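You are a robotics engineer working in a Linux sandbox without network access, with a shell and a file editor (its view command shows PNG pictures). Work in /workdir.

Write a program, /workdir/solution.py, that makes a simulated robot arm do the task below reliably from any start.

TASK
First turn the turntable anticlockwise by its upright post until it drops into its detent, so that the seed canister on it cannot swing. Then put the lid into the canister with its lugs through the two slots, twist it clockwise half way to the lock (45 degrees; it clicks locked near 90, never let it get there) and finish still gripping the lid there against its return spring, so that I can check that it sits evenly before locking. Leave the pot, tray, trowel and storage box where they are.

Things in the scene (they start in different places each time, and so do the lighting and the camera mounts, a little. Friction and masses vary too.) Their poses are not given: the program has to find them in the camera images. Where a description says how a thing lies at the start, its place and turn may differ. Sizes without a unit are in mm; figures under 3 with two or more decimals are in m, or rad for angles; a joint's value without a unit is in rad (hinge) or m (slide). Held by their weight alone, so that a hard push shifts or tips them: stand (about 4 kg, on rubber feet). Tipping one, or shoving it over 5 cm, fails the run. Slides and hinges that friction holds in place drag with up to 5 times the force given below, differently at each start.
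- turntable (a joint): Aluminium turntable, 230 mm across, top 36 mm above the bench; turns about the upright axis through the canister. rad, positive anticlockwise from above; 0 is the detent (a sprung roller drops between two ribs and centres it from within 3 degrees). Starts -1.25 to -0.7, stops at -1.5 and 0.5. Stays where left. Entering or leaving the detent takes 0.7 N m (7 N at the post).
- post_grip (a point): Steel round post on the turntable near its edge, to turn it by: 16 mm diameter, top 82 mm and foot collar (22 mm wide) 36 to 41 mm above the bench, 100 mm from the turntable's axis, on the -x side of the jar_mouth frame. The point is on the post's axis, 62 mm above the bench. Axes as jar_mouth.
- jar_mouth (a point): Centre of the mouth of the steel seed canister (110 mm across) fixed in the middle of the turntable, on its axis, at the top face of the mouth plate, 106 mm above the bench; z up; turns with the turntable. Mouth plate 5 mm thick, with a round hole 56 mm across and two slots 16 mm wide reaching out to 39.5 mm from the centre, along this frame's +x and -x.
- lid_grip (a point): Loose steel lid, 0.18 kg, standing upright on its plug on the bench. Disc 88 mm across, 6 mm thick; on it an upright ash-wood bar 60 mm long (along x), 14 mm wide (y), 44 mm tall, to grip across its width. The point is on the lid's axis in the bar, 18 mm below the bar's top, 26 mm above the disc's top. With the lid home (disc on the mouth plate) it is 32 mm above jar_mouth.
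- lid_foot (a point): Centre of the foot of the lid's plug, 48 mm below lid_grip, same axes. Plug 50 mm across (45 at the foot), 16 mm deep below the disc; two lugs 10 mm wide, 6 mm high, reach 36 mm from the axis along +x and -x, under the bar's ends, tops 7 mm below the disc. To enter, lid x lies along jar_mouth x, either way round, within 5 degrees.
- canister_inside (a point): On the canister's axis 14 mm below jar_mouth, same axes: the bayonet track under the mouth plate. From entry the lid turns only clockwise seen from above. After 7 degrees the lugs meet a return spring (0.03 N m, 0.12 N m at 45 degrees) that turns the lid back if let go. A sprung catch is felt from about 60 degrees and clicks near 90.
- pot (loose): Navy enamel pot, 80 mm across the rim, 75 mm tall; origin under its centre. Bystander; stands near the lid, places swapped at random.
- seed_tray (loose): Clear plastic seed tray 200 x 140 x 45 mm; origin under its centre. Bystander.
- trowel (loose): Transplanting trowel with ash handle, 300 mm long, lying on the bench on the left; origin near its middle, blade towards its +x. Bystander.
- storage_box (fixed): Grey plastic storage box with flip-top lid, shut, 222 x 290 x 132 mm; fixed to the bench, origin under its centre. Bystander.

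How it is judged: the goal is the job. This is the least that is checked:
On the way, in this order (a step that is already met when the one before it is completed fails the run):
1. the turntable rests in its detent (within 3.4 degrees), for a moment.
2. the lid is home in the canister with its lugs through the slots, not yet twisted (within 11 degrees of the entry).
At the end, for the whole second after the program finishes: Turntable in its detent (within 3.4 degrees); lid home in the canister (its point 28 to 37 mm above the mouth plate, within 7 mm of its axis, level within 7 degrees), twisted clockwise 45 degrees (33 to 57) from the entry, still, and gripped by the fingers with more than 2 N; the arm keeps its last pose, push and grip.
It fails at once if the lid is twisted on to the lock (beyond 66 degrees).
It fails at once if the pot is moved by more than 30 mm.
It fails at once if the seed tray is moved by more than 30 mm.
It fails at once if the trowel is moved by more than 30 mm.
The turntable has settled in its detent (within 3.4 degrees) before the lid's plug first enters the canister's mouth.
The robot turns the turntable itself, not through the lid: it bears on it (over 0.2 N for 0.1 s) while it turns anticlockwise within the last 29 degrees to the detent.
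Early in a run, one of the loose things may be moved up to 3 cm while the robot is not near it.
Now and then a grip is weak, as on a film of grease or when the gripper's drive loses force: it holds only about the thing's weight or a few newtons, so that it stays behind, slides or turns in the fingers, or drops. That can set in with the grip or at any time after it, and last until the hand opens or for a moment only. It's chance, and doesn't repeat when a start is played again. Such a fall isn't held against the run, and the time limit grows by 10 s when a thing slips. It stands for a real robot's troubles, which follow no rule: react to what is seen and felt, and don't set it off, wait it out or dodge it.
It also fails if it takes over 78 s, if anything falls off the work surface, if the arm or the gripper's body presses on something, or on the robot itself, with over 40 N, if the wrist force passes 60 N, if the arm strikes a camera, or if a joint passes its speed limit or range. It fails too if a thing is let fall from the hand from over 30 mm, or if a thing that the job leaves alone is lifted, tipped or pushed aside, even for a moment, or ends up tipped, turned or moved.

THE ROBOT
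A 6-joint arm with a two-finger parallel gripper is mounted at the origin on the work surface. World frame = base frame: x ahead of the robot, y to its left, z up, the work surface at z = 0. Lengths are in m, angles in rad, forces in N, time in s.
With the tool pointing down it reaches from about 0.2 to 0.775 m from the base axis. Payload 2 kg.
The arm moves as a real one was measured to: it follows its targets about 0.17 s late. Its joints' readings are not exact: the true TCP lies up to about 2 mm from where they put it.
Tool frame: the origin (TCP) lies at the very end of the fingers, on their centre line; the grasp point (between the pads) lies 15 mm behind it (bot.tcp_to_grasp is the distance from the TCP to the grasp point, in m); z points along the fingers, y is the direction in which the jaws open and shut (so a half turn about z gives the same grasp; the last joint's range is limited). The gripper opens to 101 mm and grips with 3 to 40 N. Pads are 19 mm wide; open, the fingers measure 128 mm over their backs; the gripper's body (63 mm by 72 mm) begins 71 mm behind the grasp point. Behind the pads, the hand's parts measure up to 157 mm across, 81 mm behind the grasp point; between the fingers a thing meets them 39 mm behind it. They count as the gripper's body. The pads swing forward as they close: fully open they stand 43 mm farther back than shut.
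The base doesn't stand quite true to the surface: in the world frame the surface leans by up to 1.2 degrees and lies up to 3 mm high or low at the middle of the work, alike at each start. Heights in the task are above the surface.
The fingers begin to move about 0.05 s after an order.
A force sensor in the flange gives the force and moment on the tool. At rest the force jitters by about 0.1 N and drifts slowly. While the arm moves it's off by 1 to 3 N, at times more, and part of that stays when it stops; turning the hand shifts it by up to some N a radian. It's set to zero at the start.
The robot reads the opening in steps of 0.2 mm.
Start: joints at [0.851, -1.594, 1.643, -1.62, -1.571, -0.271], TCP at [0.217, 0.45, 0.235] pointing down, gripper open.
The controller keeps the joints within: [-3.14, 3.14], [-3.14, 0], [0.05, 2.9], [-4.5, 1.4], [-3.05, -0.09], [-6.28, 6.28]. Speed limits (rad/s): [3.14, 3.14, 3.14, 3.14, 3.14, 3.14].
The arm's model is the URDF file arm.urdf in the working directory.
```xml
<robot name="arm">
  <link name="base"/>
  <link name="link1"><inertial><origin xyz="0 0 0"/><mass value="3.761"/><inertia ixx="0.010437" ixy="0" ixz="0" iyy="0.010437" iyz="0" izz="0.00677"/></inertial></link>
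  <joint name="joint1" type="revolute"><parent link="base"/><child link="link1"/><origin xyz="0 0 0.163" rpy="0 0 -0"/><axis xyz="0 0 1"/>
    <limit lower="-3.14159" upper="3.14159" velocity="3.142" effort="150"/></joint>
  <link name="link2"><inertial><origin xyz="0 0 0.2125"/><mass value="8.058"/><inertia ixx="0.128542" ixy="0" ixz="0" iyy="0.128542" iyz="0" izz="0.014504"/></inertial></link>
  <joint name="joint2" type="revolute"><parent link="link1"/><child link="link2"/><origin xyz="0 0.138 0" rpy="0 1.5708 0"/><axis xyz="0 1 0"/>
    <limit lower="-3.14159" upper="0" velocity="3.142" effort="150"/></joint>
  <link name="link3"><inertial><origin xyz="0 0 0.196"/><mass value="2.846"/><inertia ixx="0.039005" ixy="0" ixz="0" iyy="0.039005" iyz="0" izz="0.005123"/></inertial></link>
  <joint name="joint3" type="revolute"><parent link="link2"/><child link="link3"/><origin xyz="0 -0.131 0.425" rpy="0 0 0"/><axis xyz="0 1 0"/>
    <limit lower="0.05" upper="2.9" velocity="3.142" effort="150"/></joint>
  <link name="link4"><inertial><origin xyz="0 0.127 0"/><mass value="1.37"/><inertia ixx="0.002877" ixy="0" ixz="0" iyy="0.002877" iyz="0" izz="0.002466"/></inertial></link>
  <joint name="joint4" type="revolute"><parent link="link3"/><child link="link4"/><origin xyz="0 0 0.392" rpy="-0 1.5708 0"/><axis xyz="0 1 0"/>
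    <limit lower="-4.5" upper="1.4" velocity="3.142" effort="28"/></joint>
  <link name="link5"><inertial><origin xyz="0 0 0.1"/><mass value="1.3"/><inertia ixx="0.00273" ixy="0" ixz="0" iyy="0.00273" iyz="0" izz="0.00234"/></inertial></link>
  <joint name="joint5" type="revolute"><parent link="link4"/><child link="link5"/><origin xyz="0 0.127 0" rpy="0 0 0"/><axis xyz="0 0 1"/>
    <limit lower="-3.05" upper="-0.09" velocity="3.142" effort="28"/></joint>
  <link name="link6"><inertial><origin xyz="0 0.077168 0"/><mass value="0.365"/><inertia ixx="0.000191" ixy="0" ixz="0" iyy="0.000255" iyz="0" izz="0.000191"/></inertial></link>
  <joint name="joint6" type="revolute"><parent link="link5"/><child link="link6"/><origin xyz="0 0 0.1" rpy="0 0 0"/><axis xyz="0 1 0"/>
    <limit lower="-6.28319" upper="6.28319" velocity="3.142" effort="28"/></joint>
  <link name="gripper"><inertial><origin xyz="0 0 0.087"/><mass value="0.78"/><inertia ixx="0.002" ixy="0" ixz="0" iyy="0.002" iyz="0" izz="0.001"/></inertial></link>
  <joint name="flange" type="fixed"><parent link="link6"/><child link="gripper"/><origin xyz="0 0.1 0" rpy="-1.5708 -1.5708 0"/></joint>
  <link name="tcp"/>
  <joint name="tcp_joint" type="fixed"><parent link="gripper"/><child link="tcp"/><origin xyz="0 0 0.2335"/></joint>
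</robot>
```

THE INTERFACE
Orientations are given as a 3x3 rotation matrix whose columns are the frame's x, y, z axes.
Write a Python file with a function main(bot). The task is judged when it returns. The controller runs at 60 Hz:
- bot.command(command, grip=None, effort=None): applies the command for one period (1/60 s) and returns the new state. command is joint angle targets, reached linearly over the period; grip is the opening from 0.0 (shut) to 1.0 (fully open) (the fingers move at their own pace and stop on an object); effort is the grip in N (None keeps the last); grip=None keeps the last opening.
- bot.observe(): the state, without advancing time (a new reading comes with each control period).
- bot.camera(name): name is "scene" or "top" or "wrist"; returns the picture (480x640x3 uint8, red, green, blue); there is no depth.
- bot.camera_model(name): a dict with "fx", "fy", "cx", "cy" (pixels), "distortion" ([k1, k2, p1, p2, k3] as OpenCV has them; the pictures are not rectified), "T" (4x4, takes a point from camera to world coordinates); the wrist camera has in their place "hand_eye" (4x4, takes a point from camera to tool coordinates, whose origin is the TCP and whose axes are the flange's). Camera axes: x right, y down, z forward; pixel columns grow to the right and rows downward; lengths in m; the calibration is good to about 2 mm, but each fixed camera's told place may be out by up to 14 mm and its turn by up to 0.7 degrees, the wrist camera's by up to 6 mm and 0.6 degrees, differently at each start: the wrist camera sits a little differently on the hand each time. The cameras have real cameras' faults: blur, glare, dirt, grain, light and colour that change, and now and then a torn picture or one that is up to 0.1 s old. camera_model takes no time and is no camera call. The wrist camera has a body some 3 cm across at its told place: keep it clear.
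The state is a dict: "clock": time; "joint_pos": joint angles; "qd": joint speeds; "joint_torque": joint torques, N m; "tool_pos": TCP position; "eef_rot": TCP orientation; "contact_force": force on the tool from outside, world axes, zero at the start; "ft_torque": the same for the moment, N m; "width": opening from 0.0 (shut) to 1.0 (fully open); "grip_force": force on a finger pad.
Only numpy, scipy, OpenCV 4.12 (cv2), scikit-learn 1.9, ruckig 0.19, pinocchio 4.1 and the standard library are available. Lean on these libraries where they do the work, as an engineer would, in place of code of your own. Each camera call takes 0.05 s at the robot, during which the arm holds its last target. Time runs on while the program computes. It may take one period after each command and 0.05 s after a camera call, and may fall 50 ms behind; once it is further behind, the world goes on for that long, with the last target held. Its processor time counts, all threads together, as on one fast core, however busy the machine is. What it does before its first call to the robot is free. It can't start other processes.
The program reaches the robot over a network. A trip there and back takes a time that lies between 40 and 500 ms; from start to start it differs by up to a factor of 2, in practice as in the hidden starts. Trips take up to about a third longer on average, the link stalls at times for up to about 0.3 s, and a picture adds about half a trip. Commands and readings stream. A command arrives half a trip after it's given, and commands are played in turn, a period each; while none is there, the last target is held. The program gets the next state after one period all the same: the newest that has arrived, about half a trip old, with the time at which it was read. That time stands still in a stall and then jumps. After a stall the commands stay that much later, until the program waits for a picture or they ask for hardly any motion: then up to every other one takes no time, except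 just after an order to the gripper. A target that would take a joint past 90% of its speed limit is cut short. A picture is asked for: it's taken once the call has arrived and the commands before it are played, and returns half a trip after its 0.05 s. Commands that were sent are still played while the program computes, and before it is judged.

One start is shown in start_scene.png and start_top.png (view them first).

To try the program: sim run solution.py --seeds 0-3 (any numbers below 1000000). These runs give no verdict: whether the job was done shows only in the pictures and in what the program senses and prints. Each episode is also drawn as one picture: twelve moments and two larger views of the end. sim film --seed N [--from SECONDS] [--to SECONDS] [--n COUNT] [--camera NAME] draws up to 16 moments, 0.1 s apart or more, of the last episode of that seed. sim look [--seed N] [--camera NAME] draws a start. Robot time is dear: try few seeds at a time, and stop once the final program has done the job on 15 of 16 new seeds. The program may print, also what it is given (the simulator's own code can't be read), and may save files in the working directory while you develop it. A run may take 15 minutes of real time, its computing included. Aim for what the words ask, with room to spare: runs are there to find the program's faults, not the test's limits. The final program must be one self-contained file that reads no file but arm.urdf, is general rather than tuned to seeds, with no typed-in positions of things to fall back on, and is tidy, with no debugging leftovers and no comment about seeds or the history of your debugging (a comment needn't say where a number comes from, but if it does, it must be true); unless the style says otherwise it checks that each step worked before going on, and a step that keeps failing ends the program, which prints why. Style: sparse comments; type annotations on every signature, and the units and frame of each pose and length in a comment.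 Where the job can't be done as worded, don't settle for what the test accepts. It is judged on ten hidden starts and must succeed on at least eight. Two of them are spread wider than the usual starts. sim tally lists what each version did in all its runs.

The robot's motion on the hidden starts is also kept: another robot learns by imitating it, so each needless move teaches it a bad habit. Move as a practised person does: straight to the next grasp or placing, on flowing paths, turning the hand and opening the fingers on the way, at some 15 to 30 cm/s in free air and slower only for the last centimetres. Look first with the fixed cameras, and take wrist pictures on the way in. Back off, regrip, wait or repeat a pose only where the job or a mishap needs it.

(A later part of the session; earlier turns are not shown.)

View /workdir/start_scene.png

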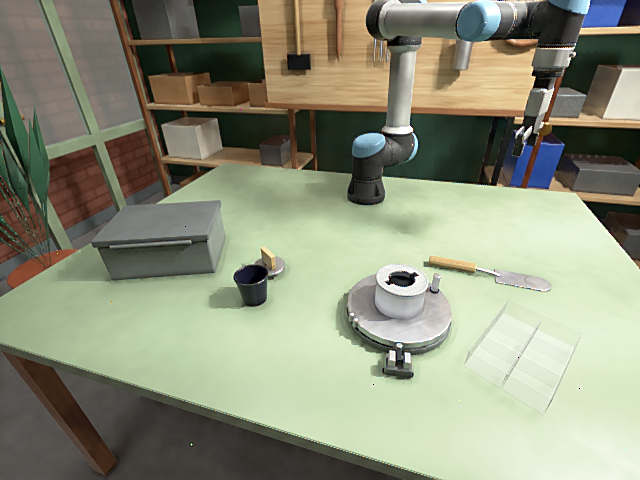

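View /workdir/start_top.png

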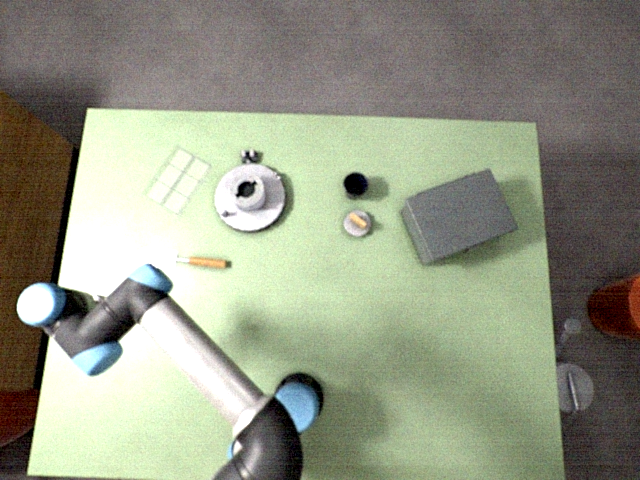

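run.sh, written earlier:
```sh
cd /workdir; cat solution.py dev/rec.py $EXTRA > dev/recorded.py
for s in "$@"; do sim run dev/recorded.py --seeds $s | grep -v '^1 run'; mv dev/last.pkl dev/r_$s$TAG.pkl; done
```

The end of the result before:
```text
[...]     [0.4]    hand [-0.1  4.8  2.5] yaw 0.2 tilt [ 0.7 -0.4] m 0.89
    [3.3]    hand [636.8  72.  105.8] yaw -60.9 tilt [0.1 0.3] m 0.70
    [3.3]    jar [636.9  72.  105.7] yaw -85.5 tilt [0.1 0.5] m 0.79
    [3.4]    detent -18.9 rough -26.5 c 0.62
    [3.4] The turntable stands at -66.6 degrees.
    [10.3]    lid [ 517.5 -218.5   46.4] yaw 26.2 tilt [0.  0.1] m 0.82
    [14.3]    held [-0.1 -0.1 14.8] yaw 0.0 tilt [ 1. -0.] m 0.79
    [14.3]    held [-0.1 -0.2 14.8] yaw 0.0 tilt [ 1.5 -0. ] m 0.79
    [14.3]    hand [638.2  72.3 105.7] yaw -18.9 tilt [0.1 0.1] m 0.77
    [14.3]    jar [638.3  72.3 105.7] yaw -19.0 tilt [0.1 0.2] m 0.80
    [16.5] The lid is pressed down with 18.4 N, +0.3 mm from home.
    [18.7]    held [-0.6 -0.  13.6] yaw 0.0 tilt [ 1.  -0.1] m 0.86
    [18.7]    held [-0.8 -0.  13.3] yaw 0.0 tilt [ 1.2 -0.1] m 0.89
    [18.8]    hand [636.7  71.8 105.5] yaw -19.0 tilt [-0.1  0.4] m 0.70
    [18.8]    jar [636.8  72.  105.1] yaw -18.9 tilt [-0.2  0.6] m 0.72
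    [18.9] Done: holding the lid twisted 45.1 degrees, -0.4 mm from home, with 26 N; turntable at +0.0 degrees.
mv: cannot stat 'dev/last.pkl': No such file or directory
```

```bash
cd /workdir; a=$(sim film --seed 7 --from 2.4 --to 3.9 --n 16 --camera wrist | cut -d' ' -f2); b=$(sim film --seed 10 --from 3.0 --to 4.5 --n 16 --camera wrist| cut -d' ' -f2); cp $a dev/a.png; cp $b dev/b.png; python3 dev/trace.py 10 3.1 5.2 5;  python3 dev/mv.py 3 4 8 9 10 11
```

View /workdir/dev/a.png

View /workdir/dev/b.png

```text
3.21 [482.3  95.6 125.0] 88.2 F [-0.9  0.3  0.2] Mz -0.034 w 35.9 g 0.0 
3.29 [482.3  95.6 125.0] 88.2 F [-0.9  0.6  0.1] Mz -0.034 w 35.9 g 0.0 
3.37 [482.3  95.6 125.0] 88.2 F [-1.0  0.3  0.3] Mz -0.033 w 35.9 g 0.0 
3.47 [482.2  96.4 124.8] 88.8 F [-1.3 -0.3 -0.4] Mz -0.040 w 35.9 g 0.0 
3.54 [482.0  98.7 124.1] 90.4 F [-1.2 -0.3 -0.3] Mz -0.022 w 35.9 g 0.0 
3.63 [481.5 104.7 122.3] 94.4 F [-2.4 -0.8 -0.0] Mz -0.044 w 35.9 g 0.0 
3.71 [480.8 111.5 119.7] 98.9 F [-2.0  0.2  1.2] Mz -0.065 w 35.9 g 0.0 
3.80 [480.0 119.6 114.2] 104.2 F [-2.2  0.2  2.1] Mz -0.043 w 35.9 g 0.0 
3.88 [479.5 124.4 107.2] 107.3 F [-1.7  1.2  1.5] Mz -0.060 w 35.9 g 0.0 
3.96 [479.3 127.3  96.8] 109.2 F [-1.7  0.3  0.4] Mz -0.066 w 35.9 g 0.0 
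4.03 [479.1 128.4  86.2] 110.0 F [-1.6  0.1 -0.8] Mz -0.066 w 35.9 g 0.0 
4.12 [479.0 129.0  73.4] 110.4 F [-1.8  0.5 -0.9] Mz -0.083 w 35.9 g 0.0 
4.21 [478.8 129.2  63.4] 110.6 F [-1.3  0.6 -0.4] Mz -0.056 w 35.9 g 0.0 
4.29 [478.7 129.2  56.3] 110.6 F [-1.2  0.5 -0.1] Mz -0.044 w 35.9 g 0.0 
4.33 [478.7 129.3  54.3] 110.7 F [-1.7  0.8  0.3] Mz -0.063 w 35.9 g 0.0 (0.0, 15.0)
4.38 [478.7 129.3  52.3] 110.7 F [-2.2  0.2 -0.5] Mz -0.072 w 35.9 g 0.0 
4.46 [478.7 129.3  50.3] 110.7 F [-2.9  1.1 -0.3] Mz -0.089 w 31.9 g 0.0 
4.54 [478.6 129.1  49.5] 110.7 F [-5.1  4.0  2.6] Mz -0.045 w 21.6 g 1.6 
4.62 [478.8 128.9  49.4] 110.7 F [-5.3  3.5  3.5] Mz -0.050 w 11.0 g 1.8 
4.71 [479.3 128.3  49.5] 110.6 F [-12.5   2.4   0.8] Mz -0.117 w 1.2 g 6.5 
4.79 [479.3 128.2  49.4] 110.6 F [-10.5   2.6   1.9] Mz -0.108 w 0.5 g 6.1 
4.80 [479.3 128.2  49.4] 110.6 F [-10.8   2.6   2.0] Mz -0.108 w 0.5 g 6.1 
4.80 [479.3 128.2  49.4] 110.6 F [-10.8   2.6   2.0] Mz -0.108 w 0.5 g 6.1 
4.80 [479.3 128.2  49.4] 110.6 F [-10.8   2.6   2.0] Mz -0.108 w 0.5 g 6.1 
5.12 [479.3 128.2  49.4] 110.6 F [-10.6   2.8   2.0] Mz -0.107 w 0.5 g 6.0 
3 block  0.0  0.5  2.0  2.0  1.2  1.8  2.0  2.4 14.1 11.2  1.5  3.3  2.6  0.1  1.0
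3 lid    0.0 10.8 17.2  7.6  0.6 19.5  1.0  4.0  3.5  0.6  2.4  1.7  2.6  0.8  9.1
4 block  0.1  1.6  0.8  1.4  1.4  1.5  1.6  6.6  8.7  3.4  1.1  2.2  2.1  0.4  0.5
4 lid    0.1  1.1 12.0 10.7  4.6 19.3  3.3 10.5  1.5  1.2  5.7  5.2  4.5  1.5 21.8
8 block  0.0  0.7  2.1  1.1  0.2  1.6  3.2 11.8  6.4  1.4  1.8  1.9  0.9  0.6  0.6
8 lid    0.0 18.2 13.9  1.4  0.4  8.1  0.6  5.3  1.5  1.8  1.4  3.2  3.2  5.7 44.0
9 block  0.0  0.1  1.1  1.4  0.6  1.3  1.7  0.5  4.3  3.4  1.7  6.0  3.0  1.2  2.9
9 lid    0.0 15.2  1.0 11.6 12.8 16.4  3.3  4.8  3.7  4.5  2.4 10.3  3.5  5.2 32.4
10 block  0.0  0.2  1.8  0.9 34.0  1.3  2.5  1.2  1.1  0.0  0.3  1.7  3.3 10.8  4.2
10 lid    0.3  9.2 18.4  6.1  0.3  5.5  0.0  0.2  5.1  0.1  4.8  2.2  6.0  3.5  1.3
11 block  0.0  0.2  1.1  1.1  0.0  0.9  1.0  1.8  6.2 13.1  5.7  2.5  4.5  2.2  5.0
11 lid    0.0  0.2 27.2 20.2  1.2  6.7  5.4  7.1 10.8  5.4  1.7  9.2  3.1  1.8 11.3
```

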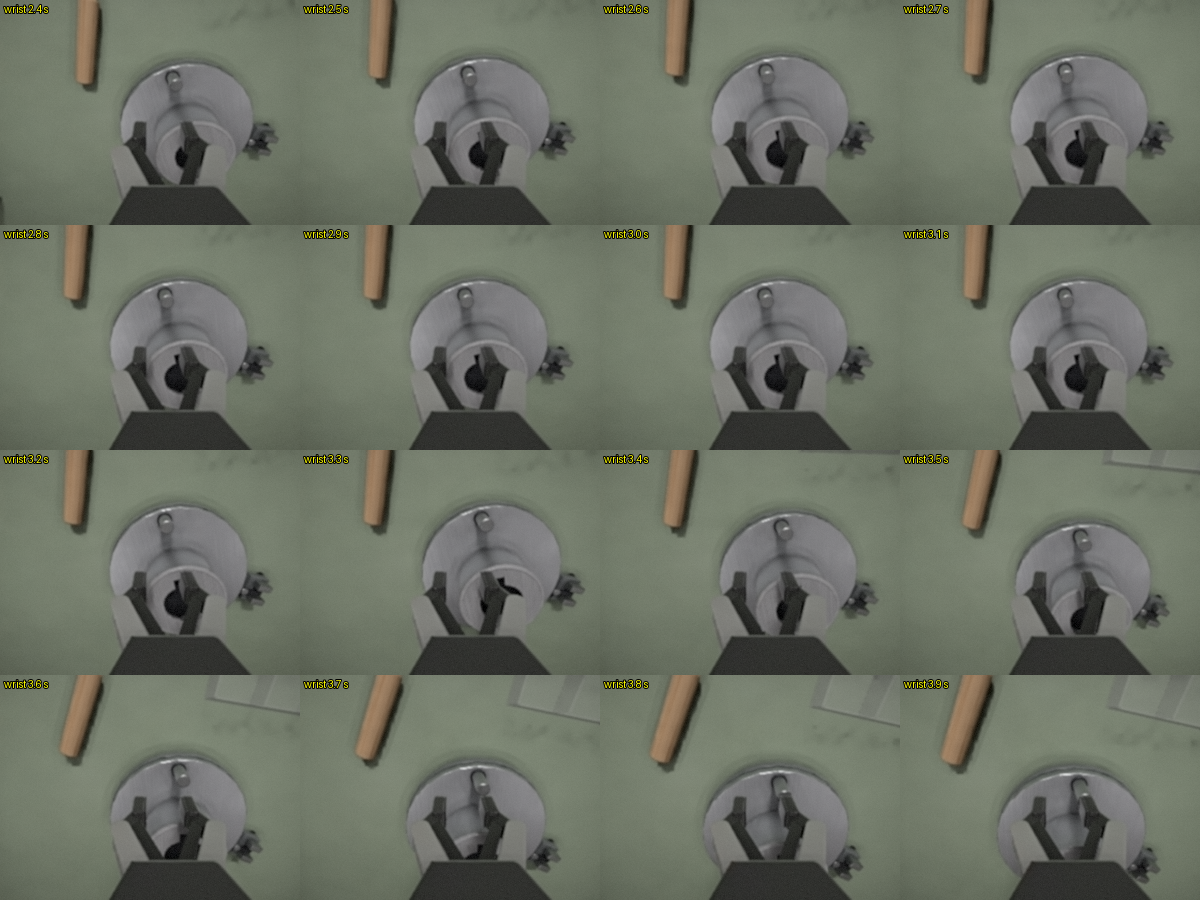

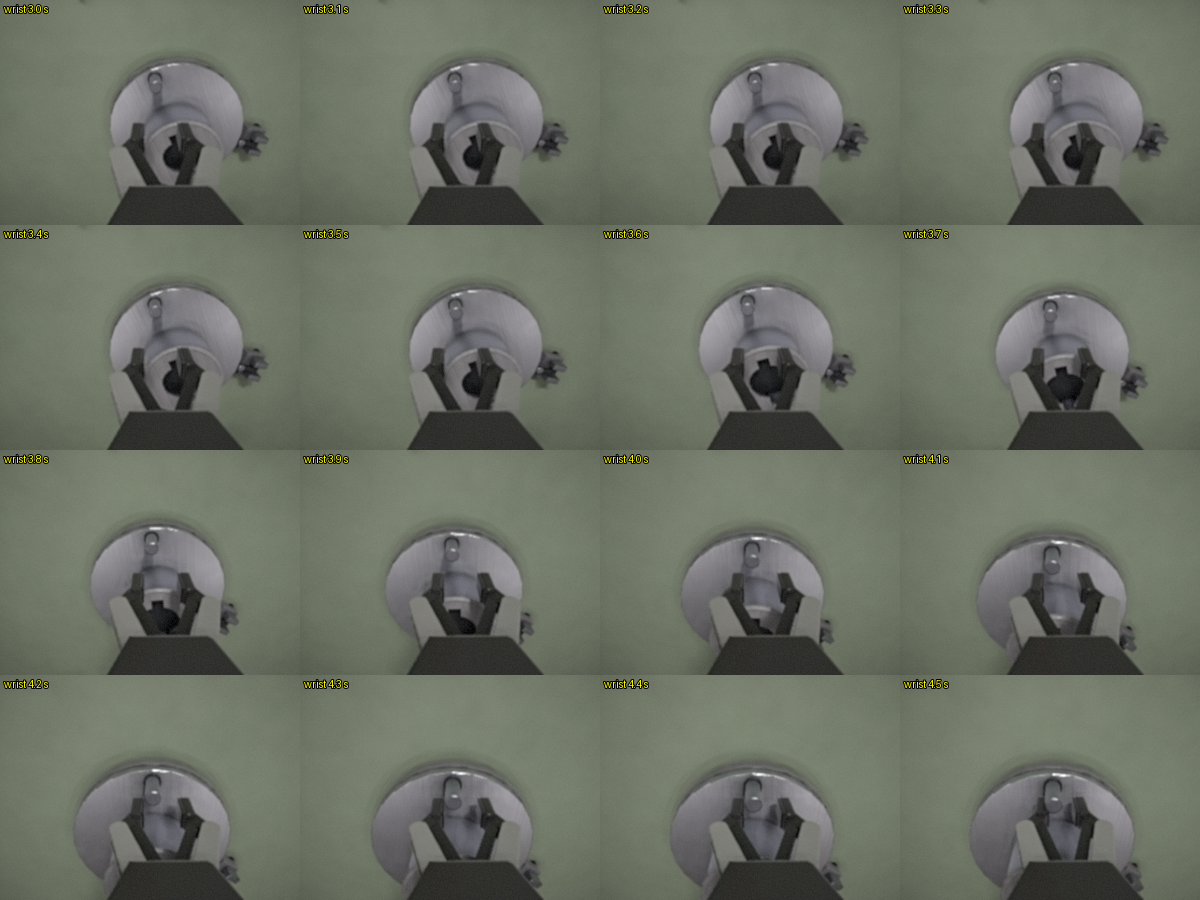

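```bash
cd /workdir; PYTHONPATH=dev python3 - <<'E'
from ed import Ed
e=Ed()
e.cut("HEADING_EDGES = ","JAR_EDGES =",'''POST_EDGES = np.hstack([
    arc(0.0078, (-POST_CIRCLE, 0, POST_HEIGHT - MOUTH_HEIGHT), 24),
    arc(0.011, (-POST_CIRCLE, 0, COLLAR_HEIGHT - MOUTH_HEIGHT), 16, 1.4, 2 * np.pi - 1.4)])
SLOT = np.array([(29, -7.8, 0), (39.2, -7.8, 0), (39.2, 7.8, 0), (29, 7.8, 0)]) / 1000
HEADING_EDGES = np.hstack([lines(SLOT, 5), lines(-SLOT, 5), POST_EDGES])
POST_AND_RIM_EDGES = np.hstack([
    POST_EDGES, arc(TABLE_RADIUS, (0, 0, TABLE_HEIGHT - MOUTH_HEIGHT), 30, np.pi - 0.7, np.pi + 0.7)])
''')
e.rep("def fit_detent(",'''def fit_post(view: View, jar: Array) -> tuple[Array, float]:
    """The jar_mouth pose shifted along the bench to where the post now shows, and its match."""
    steps = np.arange(-0.036, 0.0361, 0.0015)
    guess = best_shift(view, jar, POST_AND_RIM_EDGES, lattice(steps, steps))
    return fit_edges(view, guess, POST_AND_RIM_EDGES, (0.005, 0.005, 0, 0, 0, 0))


def fit_detent(''')
e.rep('''        finger = lattice((-0.011, 0.011), (half - 0.002, half + 0.015), (-0.03, 0))  # m, tool frame
''','''        back = 0.043 * (2 * half / FULL_OPENING) ** 3.3  # m that the pads have swung back
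        # Corners of one finger and of its links, m in the tool frame.
        finger = lattice((-0.011, 0.011), (half - 0.002, half + 0.015), (-0.03 - back, 0.002 - back))
''')
e.rep("(half, -0.03), (half + 0.031, -0.042), (0.04, -0.13), (-0.005","(half, -0.03 - back), (half + 0.031, -0.04 - back),\n            (0.04, -0.13), (-0.005")
e.rep("half = self.arm.opening() / 2","half = max(self.arm.opening(), 0) / 2")
e.rep('''    def wrist(self) -> View:
        self.arm.hold(0.4)  # the arm lags, and the picture may be stale''','''    def wrist(self, settle: float = 0.4) -> View:
        self.arm.hold(settle)  # s; the arm lags, and the picture may be stale''')
e.cut("    def measure_table","            jar, match = fit_jar(view, self.jar",'''    def measure_table(self) -> None:
        """Find the turntable and its detent from above."""
        yaw = nearest(self.detent + 1.75, self.arm.target[3])
        for ahead, left in ((0.04, 0.04), (0.0, 0.015), (-0.02, -0.02)):
            self.travel(hand_at(self.jar[:3, 3], SURVEY_HEIGHT, yaw, ahead, left))
            view = self.cameras.without_hand(self.cameras.wrist(0.3))
''')
e.rep("CLOSE_HEIGHT, TRAVEL_HEIGHT, CARRY_HEIGHT, SEARCH_HEIGHT = 0.125, 0.15, 0.17, 0.22","TRAVEL_HEIGHT, CARRY_HEIGHT, SURVEY_HEIGHT, SEARCH_HEIGHT = 0.15, 0.17, 0.19, 0.22")
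e.rep("max(start[2], min(goal[2], TRAVEL_HEIGHT)), start[3])","max(start[2], TRAVEL_HEIGHT), start[3])")
e.cut("    def swing_post","        first = len(arm.states)",'''    def at_post(self, yaw: float | None = None) -> Array:
        """Hand pose at the post, facing away from the axis: where it is, or taken round to a heading."""
        if yaw is None:
            yaw = nearest(heading(self.jar) + np.pi, self.arm.target[3])
        height = self.jar[2, 3] - MOUTH_HEIGHT + POST_GRIP_HEIGHT - self.pad_depth
        return hand_at(self.jar[:3, 3], height, yaw, POST_CIRCLE)

    def grip_post(self) -> bool:
        # Wide open, the fingers clear the post and the canister even if the stand has been moved.
        self.arm.move((raised(self.at_post(), 0.025), FAST), (self.at_post(), 2 * SLOW))
        jar, match = fit_post(self.cameras.without_hand(self.cameras.wrist(0.3)), self.jar)
        if match < GOOD_MATCH:
            return False
        self.jar = jar
        if np.linalg.norm(self.at_post()[:2] - self.arm.target[:2]) < 0.006:
            self.arm.grip(0, POST_EFFORT)  # a small correction is made while the fingers close
        self.arm.move((self.at_post(), NEAR))
        return self.arm.close_on(POST_WIDTH, POST_EFFORT)

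    def swing_post(self) -> bool:
        """Take the gripped post round to the detent and let go; True if it was felt to drop in."""
        arm = self.arm
        start = arm.target[3]
        stop = start - self.table_angle() - 0.01  # the roller pulls it the rest of the way
''')
e.rep("arm.swing(at_post, (stop - np.clip(stop - start, -0.15, 0.15), TABLE_TURN), (stop, DETENT_TURN))","arm.swing(self.at_post, (stop - np.clip(stop - start, -0.15, 0.15), TABLE_TURN),\n                  (stop, DETENT_TURN))")
e.rep('''        self.arm.grip(APPROACH_OPENING, POST_EFFORT)
        for _ in range(TRIES + 1):
''','''        for _ in range(TRIES + 1):
            self.arm.grip(FULL_OPENING, POST_EFFORT)
''')
e.rep("self.in_detent() or self.swing_post():","self.in_detent() or (self.grip_post() and self.swing_post()):")
e.cut("    def descend(","    def table_angle","")
e.rep("        self.descend(self.grip_lid())\n","        goal = self.grip_lid()\n        self.arm.move((raised(goal, 0.078), FAST), (raised(goal, 0.015), NEAR), (goal, 2 * SLOW))\n")
e.s=e.s.replace("grip_lid(","at_lid(")
e.rep("-0.0014), CREEP","-0.001), CREEP");e.rep("(0.0027, 0.004, None)","(0.0024, 0.004, None)")
e.save()
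e=Ed('dev/rec.py')
e.rep("else 'hand'","else 'post' if edges is POST_AND_RIM_EDGES else 'hand'\n    if edges is ROUND_EDGES: _fits.pop();return T,m")
e.save()
E
sed -i "s/grep -v '^1 run'/grep -v -E '^1 run|printed:'/" dev/run.sh; bash dev/run.sh 7 10 0 12; python3 dev/replay.py 7 0 12; cp dev/v.png dev/w.png; python3 dev/det.py 7 10 0 12 8 9
```

View /workdir/dev/w.png

View /workdir/dev/v.png

```text
seed 7: ran (36.6 s, 0.76 s of it while the program computed)
  peaks (forces smoothed over 0.04 s; joint_speed as a share of its limit): {'wrist_N': 16.61, 'joint_speed': 0.28}
    [0.5]    hand [-3.  1. -2.] yaw -0.3 tilt [ 0.4 -0.2] m 0.95
    [2.7]    jar [498.2 182.7 106.1] yaw -73.3 tilt [0.1 0.5] m 0.79
    [2.7]    detent -11.0 rough -15.5 c 0.60
    [2.7] The turntable stands at -62.2 degrees.
    [4.3]    post [520.9 192.9 106. ] yaw -73.3 tilt [0.1 0.5] m 0.79
    [11.8]    lid [ 630.  -306.    44.8] yaw 27.0 tilt [-0.3  0.2] m 0.91
    [16.5]    held [-0.2  0.  14.8] yaw -0.0 tilt [ 1.1 -0. ] m 0.74
    [16.5]    held [-0.3 -0.  14.8] yaw -0.0 tilt [ 1.4 -0. ] m 0.72
    [16.5]    jar [521.3 191.4 105.7] yaw -12.6 tilt [-0.   0.3] m 0.79
    [18.6] The lid is pressed down with 17.0 N, +0.2 mm from home.
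    [20.7]    held [ 0.7  0.4 18.4] yaw -0.0 tilt [ 0.2 -0.1] m 0.72
    [20.7]    held [ 1.3  0.6 19.7] yaw -0.0 tilt [ 0.4 -0.2] m 0.78
    [20.8]    jar [519.4 190.9 105.6] yaw -11.9 tilt [-0.3  0.7] m 0.69
    [20.9] The twist did not hold: turning back.
    [23.0]    held [-0.2 -0.2 15. ] yaw -0.0 tilt [ 1.1 -0. ] m 0.82
    [23.0]    held [-0.1 -0.3 15. ] yaw -0.0 tilt [ 1.4 -0. ] m 0.82
    [23.1]    jar [521.8 189.8 106.5] yaw -12.5 tilt [ 0.1 -0.5] m 0.73
    [26.2]    held [ 0.4  0.5 19. ] yaw -0.0 tilt [ 0.5 -0.2] m 0.77
    [26.2]    held [ 0.7  0.6 19.4] yaw -0.0 tilt [ 0.5 -0.2] m 0.78
    [26.3]    jar [519.4 190.9 105.5] yaw -11.9 tilt [-0.3  0.7] m 0.69
    [26.4] The twist did not hold: turning back.
    [28.6]    held [-0.7 -0.3 14.9] yaw -0.1 tilt [ 1.3 -0. ] m 0.82
    [28.6]    held [-0.9 -0.3 14.7] yaw -0.1 tilt [ 1.5 -0. ] m 0.82
    [28.6]    jar [521.8 189.8 106.6] yaw -12.4 tilt [ 0.  -0.5] m 0.73
    [31.8]    held [ 0.3  0.5 19. ] yaw -0.0 tilt [ 0.5 -0.2] m 0.79
    [31.8]    held [ 0.4  0.6 19.2] yaw -0.0 tilt [ 0.7 -0.2] m 0.80
    [31.9]    jar [520.5 187.5 105.4] yaw -13.4 tilt [-0.  -0.4] m 0.71
    [32.0] The twist did not hold: turning back.
    [34.1]    held [-0.8 -0.3 15. ] yaw -0.0 tilt [ 1.3 -0. ] m 0.82
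    [34.1]    held [-1.  -0.3 14.7] yaw -0.1 tilt [ 1.6 -0. ] m 0.83
    [34.2]    jar [521.8 189.8 106.6] yaw -12.6 tilt [ 0.  -0.4] m 0.68
    [35.2] Stopped: the lid does not stay twisted in the fingers.
seed 7 drawn, picture: /workdir/pics/film_36_7.png
seed 10: ran (21.12 s, 0.42 s of it while the program computed)
  peaks (forces smoothed over 0.04 s; joint_speed as a share of its limit): {'wrist_N': 16.15, 'joint_speed': 0.49}
    [0.4]    hand [-4.1  3.9  2.9] yaw -0.2 tilt [ 0.  -0.6] m 0.95
    [3.0]    jar [513.9  34.2 105.3] yaw -69.4 tilt [0.2 0.5] m 0.77
    [3.0]    detent -14.0 rough -19.5 c 0.64
    [3.0] The turntable stands at -55.4 degrees.
    [4.6]    post [500.6  46.9 105.3] yaw -69.4 tilt [0.2 0.5] m 0.76
    [11.2]    lid [ 392.5 -298.2   45.3] yaw 30.4 tilt [-0.   0.1] m 0.84
    [15.3]    held [-0.1  0.  14.7] yaw -0.0 tilt [ 1.2 -0. ] m 0.74
    [15.3]    held [-0.3  0.1 14.3] yaw -0.0 tilt [ 2. -0.] m 0.72
    [15.3]    jar [502.4  47.6 105.2] yaw -14.5 tilt [0.1 0.3] m 0.87
    [17.4] The lid is pressed down with 16.4 N, +0.1 mm from home.
    [19.5]    held [ 0.1 -0.3 14.9] yaw 0.0 tilt [1.1 0.1] m 0.82
    [19.5]    held [-0.6  0.  13.4] yaw 0.0 tilt [ 1.7 -0.1] m 0.79
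    [19.6]    jar [501.7  44.8 105.9] yaw -14.7 tilt [ 0.4 -0.1] m 0.61
    [19.7]    jar [499.2  46.6 105.8] yaw -6.4 tilt [-0.1  0.4] m 0.58
    [19.7]    jar [489.9  47.5 106.5] yaw -80.9 tilt [-0.  0.] m 0.27
    [19.8] Done: holding the lid twisted 44.8 degrees, +0.5 mm from home, with 26 N; turntable at -0.7 degrees.
seed 10 drawn, picture: /workdir/pics/film_37_10.png
seed 0: ran (21.03 s, 0.3 s of it while the program computed)
  peaks (forces smoothed over 0.04 s; joint_speed as a share of its limit): {'wrist_N': 13.33, 'joint_speed': 0.38}
    [0.4]    hand [ 1.7  4.2 -1.5] yaw -0.3 tilt [-0.  -0.4] m 0.94
    [3.2]    jar [577.2  35.6 106.2] yaw -65.2 tilt [0.2 0.5] m 0.75
    [3.2]    detent -19.5 rough -24.5 c 0.78
    [3.2] The turntable stands at -45.7 degrees.
    [4.8]    post [578.3  37.8 106.1] yaw -65.2 tilt [0.2 0.5] m 0.76
    [10.7]    lid [ 475.3 -299.6   42.7] yaw 75.3 tilt [-0.2 -0. ] m 0.81
    [14.7]    held [ 0.6 -0.  16. ] yaw -0.0 tilt [ 0.5 -0.1] m 0.60
    [14.7]    held [ 1.5 -0.  16.8] yaw -0.0 tilt [ 1.8 -0.1] m 0.69
    [14.8]    jar [579.3  36.7 105.4] yaw -19.4 tilt [0.2 0.2] m 0.77
    [17.4] The lid is pressed down with 13.2 N, -1.4 mm from home.
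    [19.5]    held [-0.1  0.1 15.5] yaw -0.0 tilt [-0.7 -0.2] m 0.63
    [19.5]    held [-0.2  0.1 15.6] yaw -0.0 tilt [-1.6 -0.2] m 0.63
    [19.6]    jar [577.2  37.  105.1] yaw -18.9 tilt [-0.2  0.7] m 0.75
    [19.7] Done: holding the lid twisted 45.5 degrees, -1.6 mm from home, with 26 N; turntable at +0.6 degrees.
seed 0 drawn, picture: /workdir/pics/film_38_0.png
seed 12: ran (40.05 s, 0.63 s of it while the program computed)
  peaks (forces smoothed over 0.04 s; joint_speed as a share of its limit): {'wrist_N': 13.75, 'joint_speed': 0.47}
    [0.5]    hand [-4.1 -1.6 -4.8] yaw -0.1 tilt [1.1 0.2] m 0.83
    [2.5]    jar [462.9 205.9 106.1] yaw -74.2 tilt [ 1.1 -0.4] m 0.88
    [2.5]    detent -13.0 rough -19.5 c 0.68
    [2.5] The turntable stands at -61.2 degrees.
    [4.1]    post [464.7 206.1 106. ] yaw -74.2 tilt [ 1.1 -0.4] m 0.74
    [10.9]    lid [ 700.8 -196.1   46.1] yaw -61.5 tilt [ 0.3 -0. ] m 0.75
    [15.5]    held [-1.1  1.3 11.7] yaw -0.0 tilt [0.2 0. ] m 0.61
    [15.5]    held [-1.8  1.3 10.5] yaw -0.0 tilt [ 0.2 -0. ] m 0.61
    [15.6]    jar [463.  200.3 106.1] yaw -17.1 tilt [0.1 0.9] m 0.75
    [22.4]    jar [460.2 201.1 106. ] yaw -17.3 tilt [ 1.  -0.2] m 0.81
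    [22.4]    detent -10.7 rough -13.0 c 0.54
    [22.4] The turntable stands at -6.6 degrees.
    [24.4]    post [462.9 200.4 106. ] yaw -17.3 tilt [ 1.  -0.2] m 0.77
    [26.5] Fetching the lid again: the turntable was out of its detent.
    [29.8]    lid [ 673.9 -203.4   46.4] yaw -8.0 tilt [0.  0.1] m 0.79
    [34.2]    held [-0.8  1.2 13.6] yaw -0.0 tilt [0.2 0. ] m 0.63
    [34.2]    held [-1.4  1.4 12.7] yaw -0.0 tilt [0.2 0. ] m 0.62
    [34.3]    jar [463.  200.3 106.4] yaw -11.1 tilt [0.1 0.6] m 0.73
    [36.3] The lid is pressed down with 8.1 N, -0.5 mm from home.
    [38.5]    held [-1.1  0.5 14.1] yaw 0.0 tilt [ 0.8 -0.1] m 0.90
    [38.5]    held [-1.4  0.4 13.5] yaw 0.0 tilt [ 0.8 -0.1] m 0.90
    [38.6]    jar [460.8 200.3 106.1] yaw -11.7 tilt [0.2 0.2] m 0.76
    [38.7] Done: holding the lid twisted 44.4 degrees, +0.2 mm from home, with 26 N; turntable at -0.9 degrees.
seed 12 drawn, picture: /workdir/pics/film_39_12.png
```

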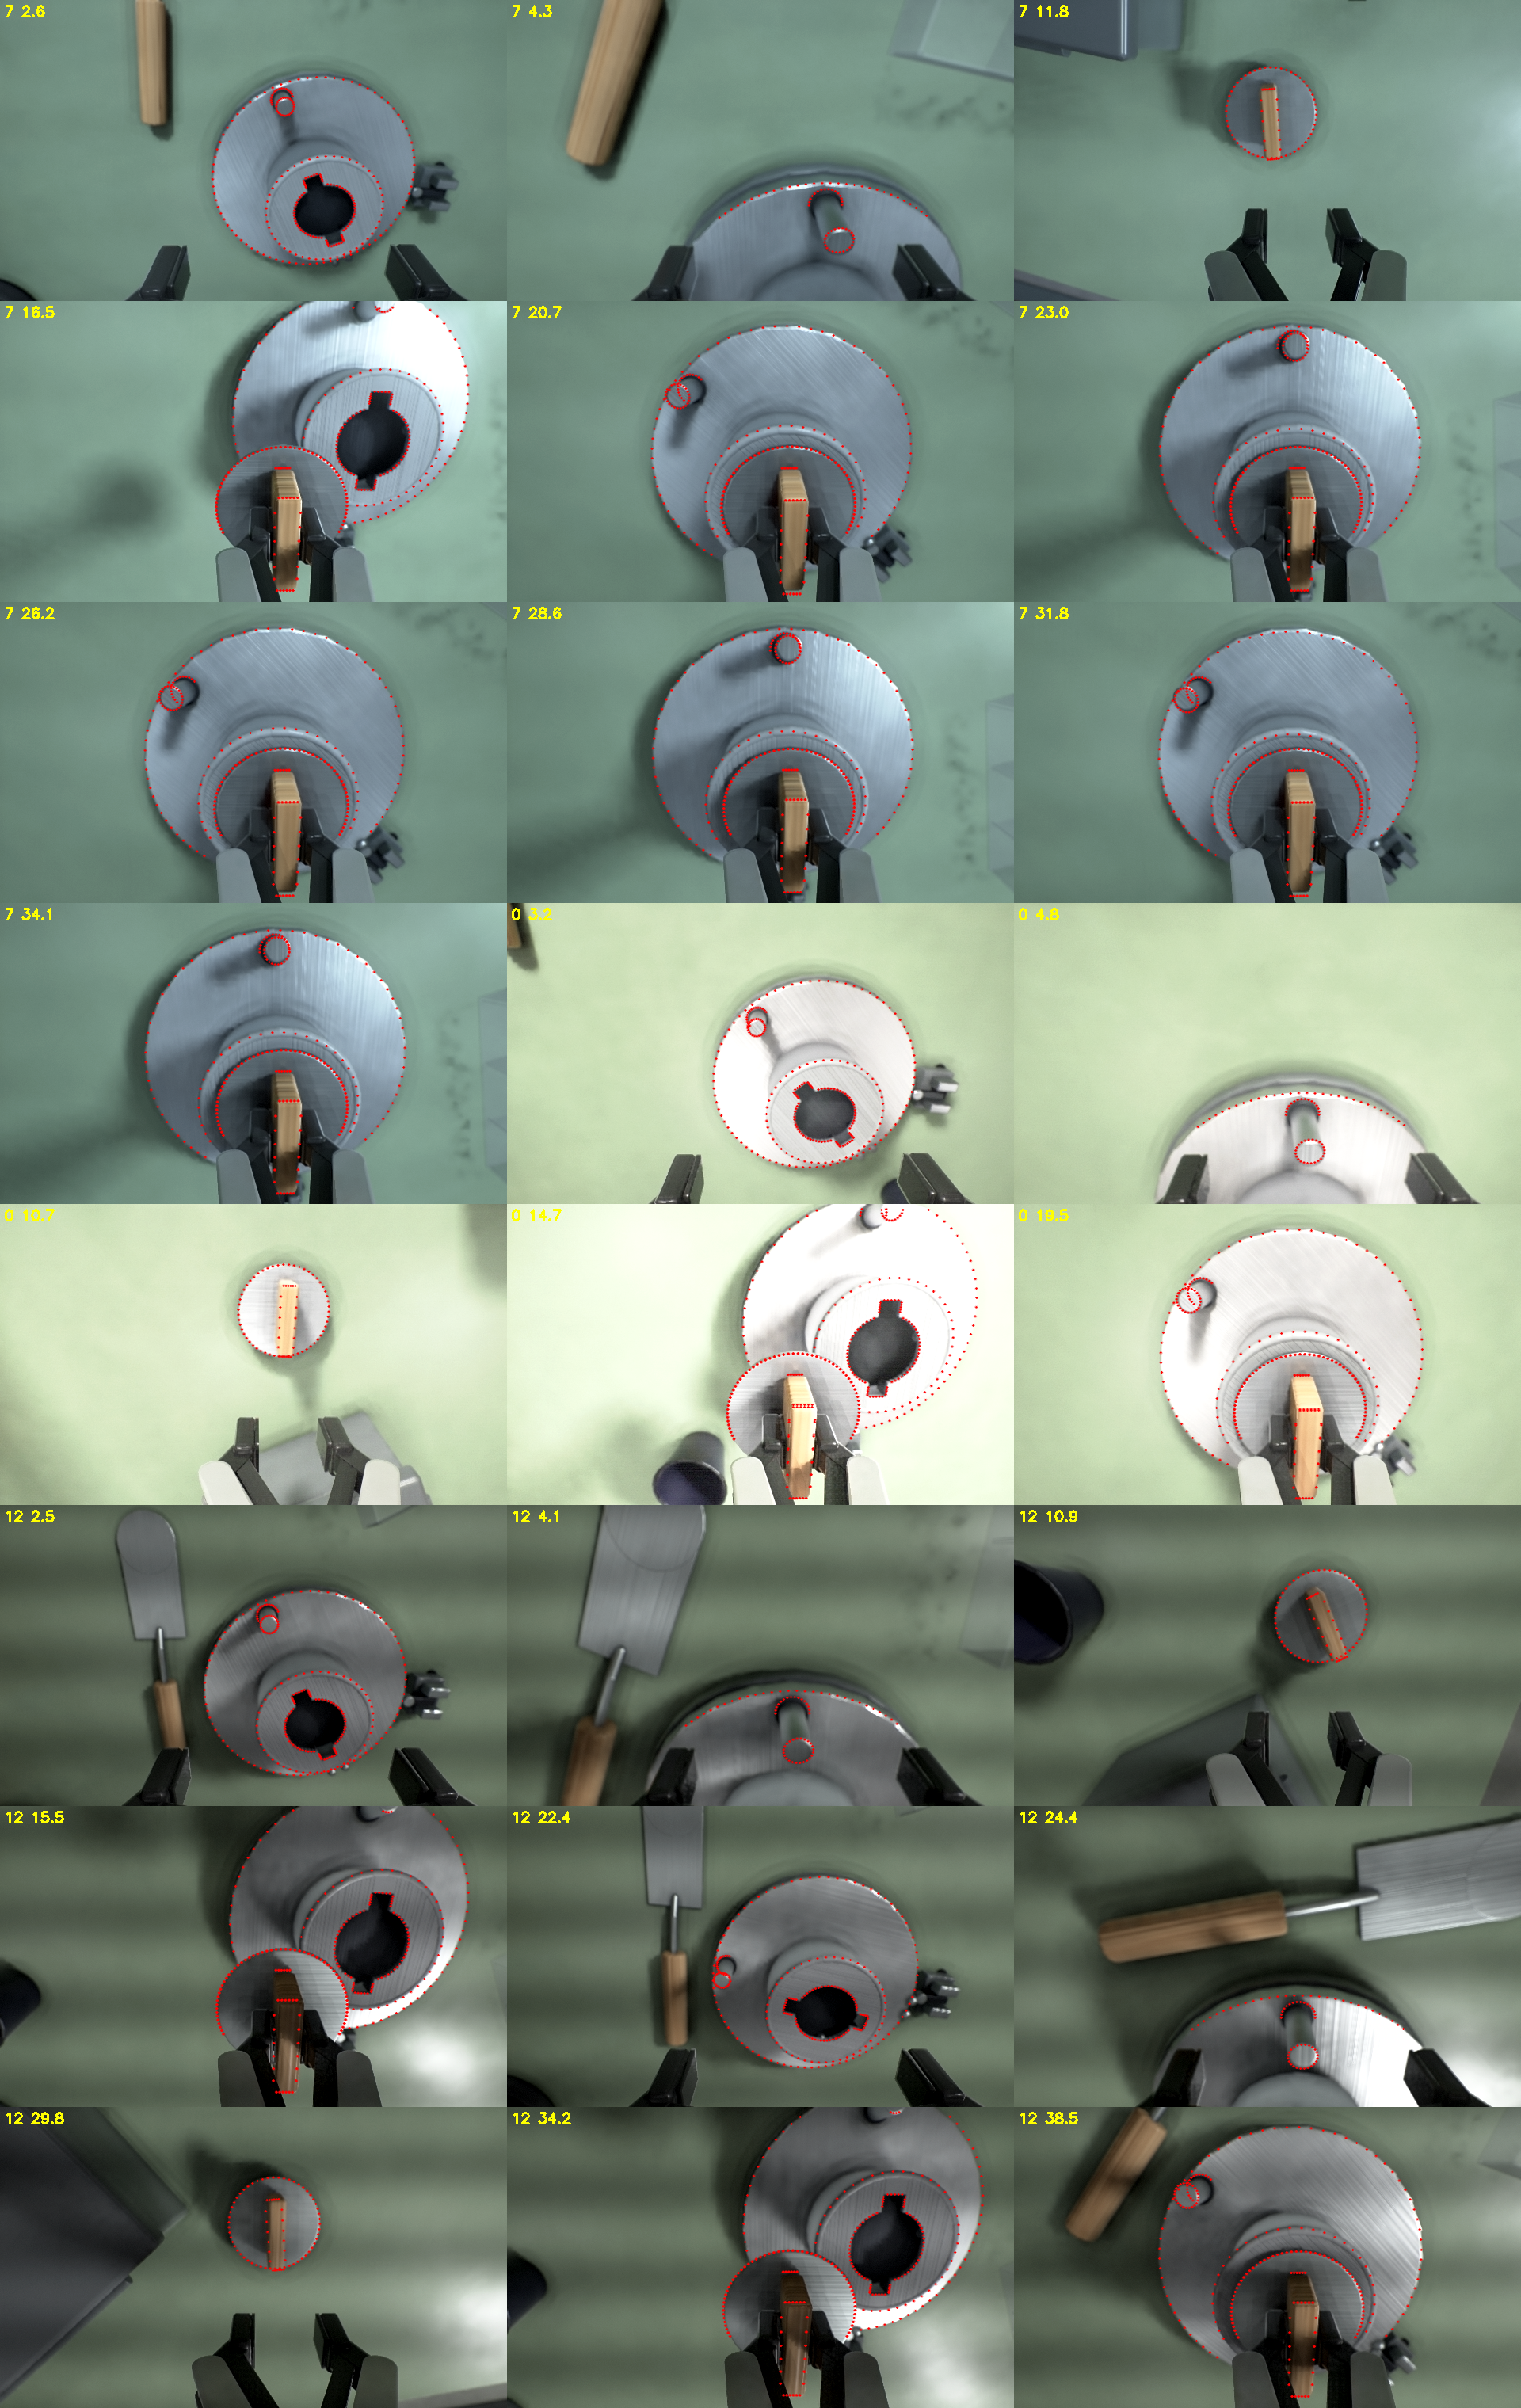

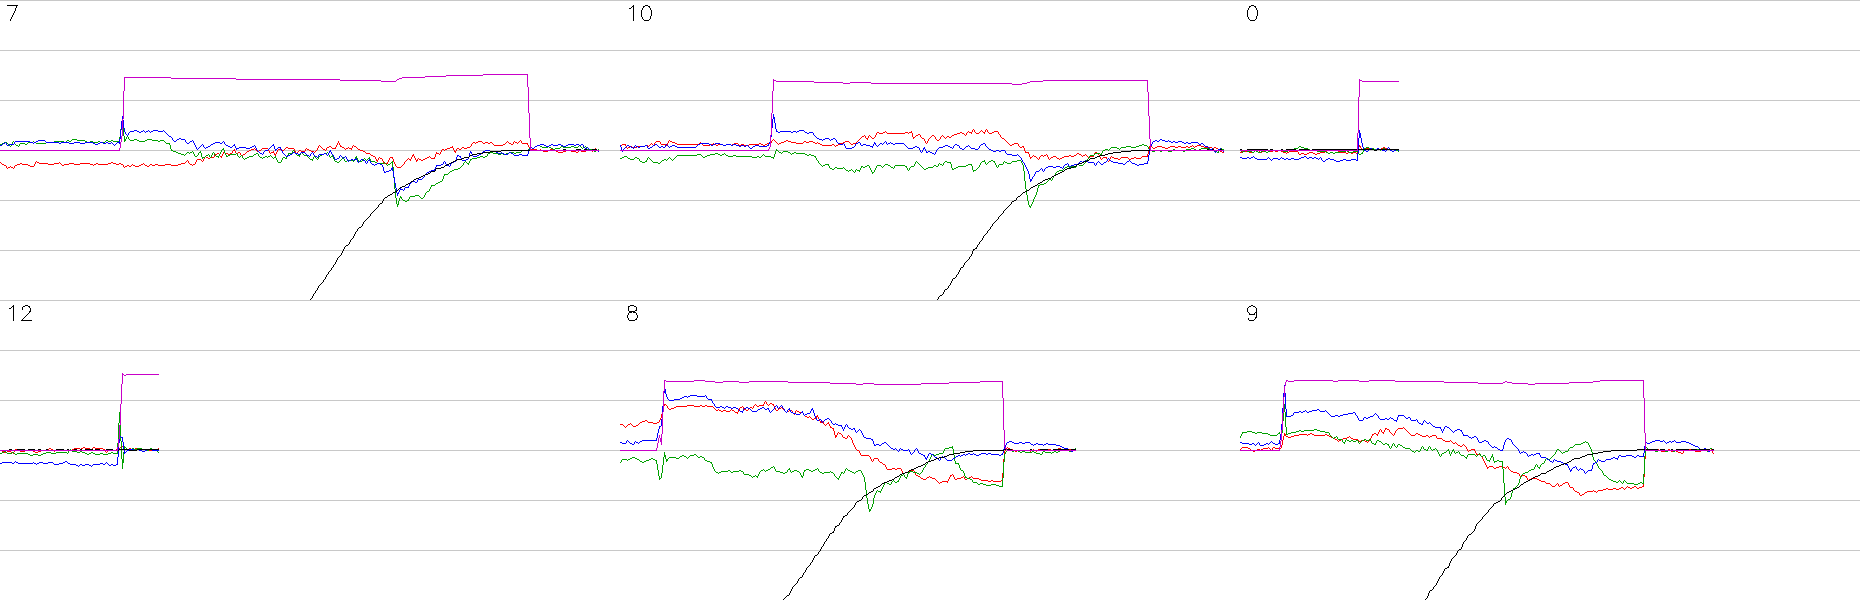

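```bash
cd /workdir; python3 dev/trace.py 12 4.6 7.8 4; echo; python3 dev/trace.py 12 25 26.7 4
```

```text
4.62 [436.8 302.3  50.1] 105.8 F [ 0.0  1.1 -0.3] Mz 0.027 w 57.5 g 0.0 
4.68 [437.1 302.3  50.1] 105.8 F [ 0.0  0.5 -0.2] Mz 0.013 w 47.4 g 0.0 
4.76 [437.3 302.3  50.1] 105.8 F [ 0.0  0.5 -0.2] Mz 0.012 w 35.6 g 0.0 
4.83 [437.3 302.4  50.0] 105.8 F [-0.8  0.5  0.2] Mz 0.024 w 27.0 g 0.0 
4.89 [437.4 302.3  50.1] 105.8 F [-0.1  0.6 -0.3] Mz 0.014 w 18.5 g 0.0 
4.96 [437.5 302.4  50.2] 105.8 F [-0.1  1.4  2.6] Mz -0.013 w 15.3 g 15.1 
5.03 [437.5 302.4  50.2] 105.8 F [-0.2  1.7  2.7] Mz -0.004 w 15.3 g 15.1 
5.09 [437.5 302.4  50.2] 105.8 F [-0.3  1.3  2.8] Mz -0.012 w 15.3 g 15.1 
5.16 [437.5 302.4  50.2] 105.9 F [-0.1  0.8  2.6] Mz -0.028 w 15.3 g 15.0 
5.22 [437.4 302.4  50.2] 106.0 F [ 0.1 -1.2  0.5] Mz -0.040 w 15.3 g 14.8 
5.28 [436.7 302.2  50.2] 106.4 F [ 0.1 -1.6  0.7] Mz -0.040 w 15.3 g 14.9 
5.36 [434.7 301.6  50.1] 107.6 F [ 0.0 -2.2  0.0] Mz -0.016 w 15.3 g 14.8 
5.42 [431.9 300.7  50.1] 109.3 F [ 1.4 -1.4 -0.8] Mz -0.036 w 15.3 g 14.8 
5.49 [428.1 299.2  50.2] 111.6 F [ 0.8 -1.4 -1.1] Mz -0.033 w 15.3 g 14.8 
5.56 [423.9 297.3  50.1] 114.3 F [ 0.6 -1.8 -0.8] Mz -0.011 w 15.3 g 14.7 
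5.62 [419.3 295.2  50.1] 117.1 F [ 1.1 -2.6 -2.1] Mz -0.015 w 15.3 g 14.7 
5.69 [414.8 292.7  50.1] 120.1 F [-0.1 -1.9 -2.4] Mz 0.018 w 15.3 g 14.7 
5.75 [411.0 290.3  50.1] 122.6 F [-0.2 -1.9 -1.9] Mz 0.030 w 15.3 g 14.6 
5.83 [406.2 287.0  50.1] 126.0 F [-0.5 -2.8 -1.3] Mz 0.033 w 15.3 g 14.6 
5.88 [402.5 284.2  50.1] 128.6 F [-1.3 -2.5 -1.9] Mz 0.032 w 15.3 g 14.6 
5.96 [398.0 280.4  50.1] 132.0 F [-1.0 -2.6 -2.4] Mz 0.039 w 15.3 g 14.6 
6.03 [394.3 276.7  50.1] 135.0 F [-1.1 -2.5 -3.4] Mz 0.053 w 15.3 g 14.5 
6.09 [390.7 272.9  50.0] 138.0 F [-2.6 -1.9 -2.1] Mz 0.078 w 15.3 g 14.5 
6.16 [387.3 268.9  50.0] 141.1 F [-2.3 -1.4 -3.2] Mz 0.079 w 15.3 g 14.4 
6.22 [384.1 264.7  50.0] 144.1 F [-1.9 -2.3 -4.4] Mz 0.073 w 15.3 g 14.4 
6.29 [381.2 260.3  50.0] 147.1 F [-2.4 -2.4 -4.8] Mz 0.071 w 15.3 g 14.3 
6.36 [378.5 255.9  50.0] 150.0 F [-5.3 -2.6 -5.8] Mz 0.111 w 15.3 g 14.2 
6.42 [376.2 251.7  50.0] 152.8 F [-5.8 -1.7 -7.3] Mz 0.113 w 15.3 g 14.2 
6.49 [374.4 247.9  50.0] 155.1 F [-6.5 -1.9 -7.9] Mz 0.090 w 15.3 g 14.1 
6.56 [373.0 244.8  49.9] 157.1 F [-6.5 -1.4 -8.3] Mz 0.106 w 15.3 g 14.0 
6.62 [372.1 242.9  50.0] 158.6 F [ -5.7  -7.6 -10.3] Mz 0.014 w 15.2 g 14.7 
6.69 [371.1 241.1  49.9] 159.8 F [-4.4 -8.2 -8.2] Mz -0.084 w 15.2 g 14.8 
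6.76 [370.4 239.5  50.0] 160.9 F [-3.8 -9.4 -7.0] Mz -0.124 w 15.2 g 14.9 
6.83 [369.8 237.9  50.0] 161.9 F [-3.6 -9.3 -8.0] Mz -0.104 w 15.2 g 15.0 
6.89 [369.3 236.4  50.0] 162.9 F [-3.2 -9.8 -7.8] Mz -0.123 w 15.2 g 15.0 
6.96 [368.8 234.9  50.0] 163.8 F [ -3.8 -10.4  -7.2] Mz -0.089 w 15.2 g 15.0 
7.03 [368.3 233.4  49.9] 164.6 F [-2.4 -7.8 -5.3] Mz -0.088 w 15.2 g 15.2 
7.03 [368.3 233.4  49.9] 164.6 F [-2.4 -7.8 -5.3] Mz -0.088 w 15.2 g 15.2 
7.16 [367.5 231.1  49.9] 165.8 F [-0.2 -4.3 -3.8] Mz -0.078 w 15.2 g 15.4 
7.22 [367.4 230.7  49.9] 166.1 F [-0.2 -4.5 -2.9] Mz -0.096 w 15.2 g 15.4 
7.29 [367.4 230.4  50.0] 166.3 F [ 0.2 -4.3 -2.9] Mz -0.091 w 15.2 g 15.4 
7.35 [367.3 230.2  49.9] 166.4 F [ 0.1 -4.1 -2.2] Mz -0.074 w 15.2 g 15.4 (0.36, 15.0)
7.42 [367.3 230.1  49.9] 166.4 F [ 0.1 -3.6 -2.0] Mz -0.068 w 15.2 g 15.4 
7.49 [367.4 229.8  49.9] 166.4 F [-1.3  1.0  0.5] Mz 0.053 w 19.4 g 0.0 
7.56 [367.5 229.6  50.0] 166.4 F [-1.7  0.8  0.1] Mz 0.063 w 27.7 g 0.0 
7.62 [367.5 229.6  50.0] 166.5 F [-1.6  0.6  0.5] Mz 0.069 w 34.9 g 0.0 
7.69 [367.5 229.6  50.0] 166.5 F [-1.8  1.1  0.4] Mz 0.067 w 35.9 g 0.0 
7.76 [367.5 229.5  50.1] 166.5 F [-1.8  0.6  0.1] Mz 0.072 w 35.9 g 0.0 

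25.03 [367.2 230.2  50.0] 162.7 F [-2.1  0.3 -0.2] Mz 0.077 w 32.4 g 0.0 
25.10 [367.3 230.1  50.0] 162.7 F [-1.6  0.5 -0.3] Mz 0.067 w 23.9 g 0.0 
25.17 [367.4 230.1  50.0] 162.7 F [-0.4  2.4  6.3] Mz 0.059 w 15.5 g 8.2 
25.23 [367.4 230.1  50.1] 162.7 F [-0.1  1.7  3.3] Mz 0.062 w 15.3 g 13.7 
25.30 [367.4 230.1  50.1] 162.7 F [-0.1  1.9  3.4] Mz 0.067 w 15.3 g 13.7 
25.37 [367.4 230.1  50.1] 162.7 F [-0.0  1.6  3.4] Mz 0.060 w 15.3 g 13.7 
25.43 [367.4 230.1  50.1] 162.7 F [0.1 1.5 3.2] Mz 0.066 w 15.3 g 13.6 
25.50 [367.4 230.1  50.1] 162.8 F [0.1 0.5 2.7] Mz 0.055 w 15.3 g 13.6 
25.57 [367.4 230.0  50.1] 162.9 F [-0.9 -2.9  0.8] Mz 0.025 w 15.3 g 13.4 
25.63 [367.3 229.7  50.1] 163.2 F [-1.8 -4.9 -0.7] Mz -0.007 w 15.3 g 13.3 
25.70 [367.0 228.8  50.1] 163.8 F [-0.9 -4.3  0.0] Mz -0.018 w 15.3 g 13.3 
25.77 [366.7 227.6  50.1] 164.5 F [-0.9 -2.7 -0.5] Mz 0.011 w 15.3 g 13.4 
25.83 [366.3 226.1  50.1] 165.3 F [-1.7 -2.7  0.7] Mz 0.028 w 15.3 g 13.4 
25.90 [365.9 224.6  50.1] 166.1 F [-1.0 -1.4  0.6] Mz 0.056 w 15.3 g 13.4 
25.97 [365.6 223.1  50.1] 166.9 F [-1.3 -0.1  1.4] Mz 0.067 w 15.3 g 13.5 
26.03 [365.3 221.9  50.1] 167.6 F [-1.3  0.7  1.6] Mz 0.075 w 15.3 g 13.5 
26.10 [365.2 221.0  50.1] 168.1 F [-2.1  1.1  1.6] Mz 0.093 w 15.3 g 13.5 
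26.17 [365.1 220.4  50.1] 168.4 F [-2.7  2.2  1.9] Mz 0.119 w 15.3 g 13.5 
26.23 [365.0 220.2  50.1] 168.5 F [-2.9  0.5  0.8] Mz 0.125 w 15.3 g 13.4 
26.30 [365.0 220.2  50.1] 168.6 F [-3.0 -0.0  0.1] Mz 0.113 w 15.3 g 13.4 (0.36, 15.0)
26.37 [365.0 220.2  50.1] 168.7 F [-3.0 -0.3 -0.0] Mz 0.093 w 15.3 g 13.3 
26.43 [364.9 220.1  50.0] 168.7 F [-2.5  1.0  0.1] Mz 0.103 w 19.4 g 0.0 
26.50 [364.9 220.0  50.0] 168.7 F [-2.2  0.7  0.1] Mz 0.099 w 27.7 g 0.0 
26.57 [364.9 220.0  50.0] 168.7 F [-2.1  0.9 -0.0] Mz 0.084 w 35.4 g 0.0 
26.63 [364.9 220.0  50.0] 168.7 F [-2.4  0.7  0.3] Mz 0.099 w 35.9 g 0.0 
26.70 [364.8 220.0  50.1] 168.7 F [-2.0  0.6  0.6] Mz 0.087 w 35.9 g 0.0
```

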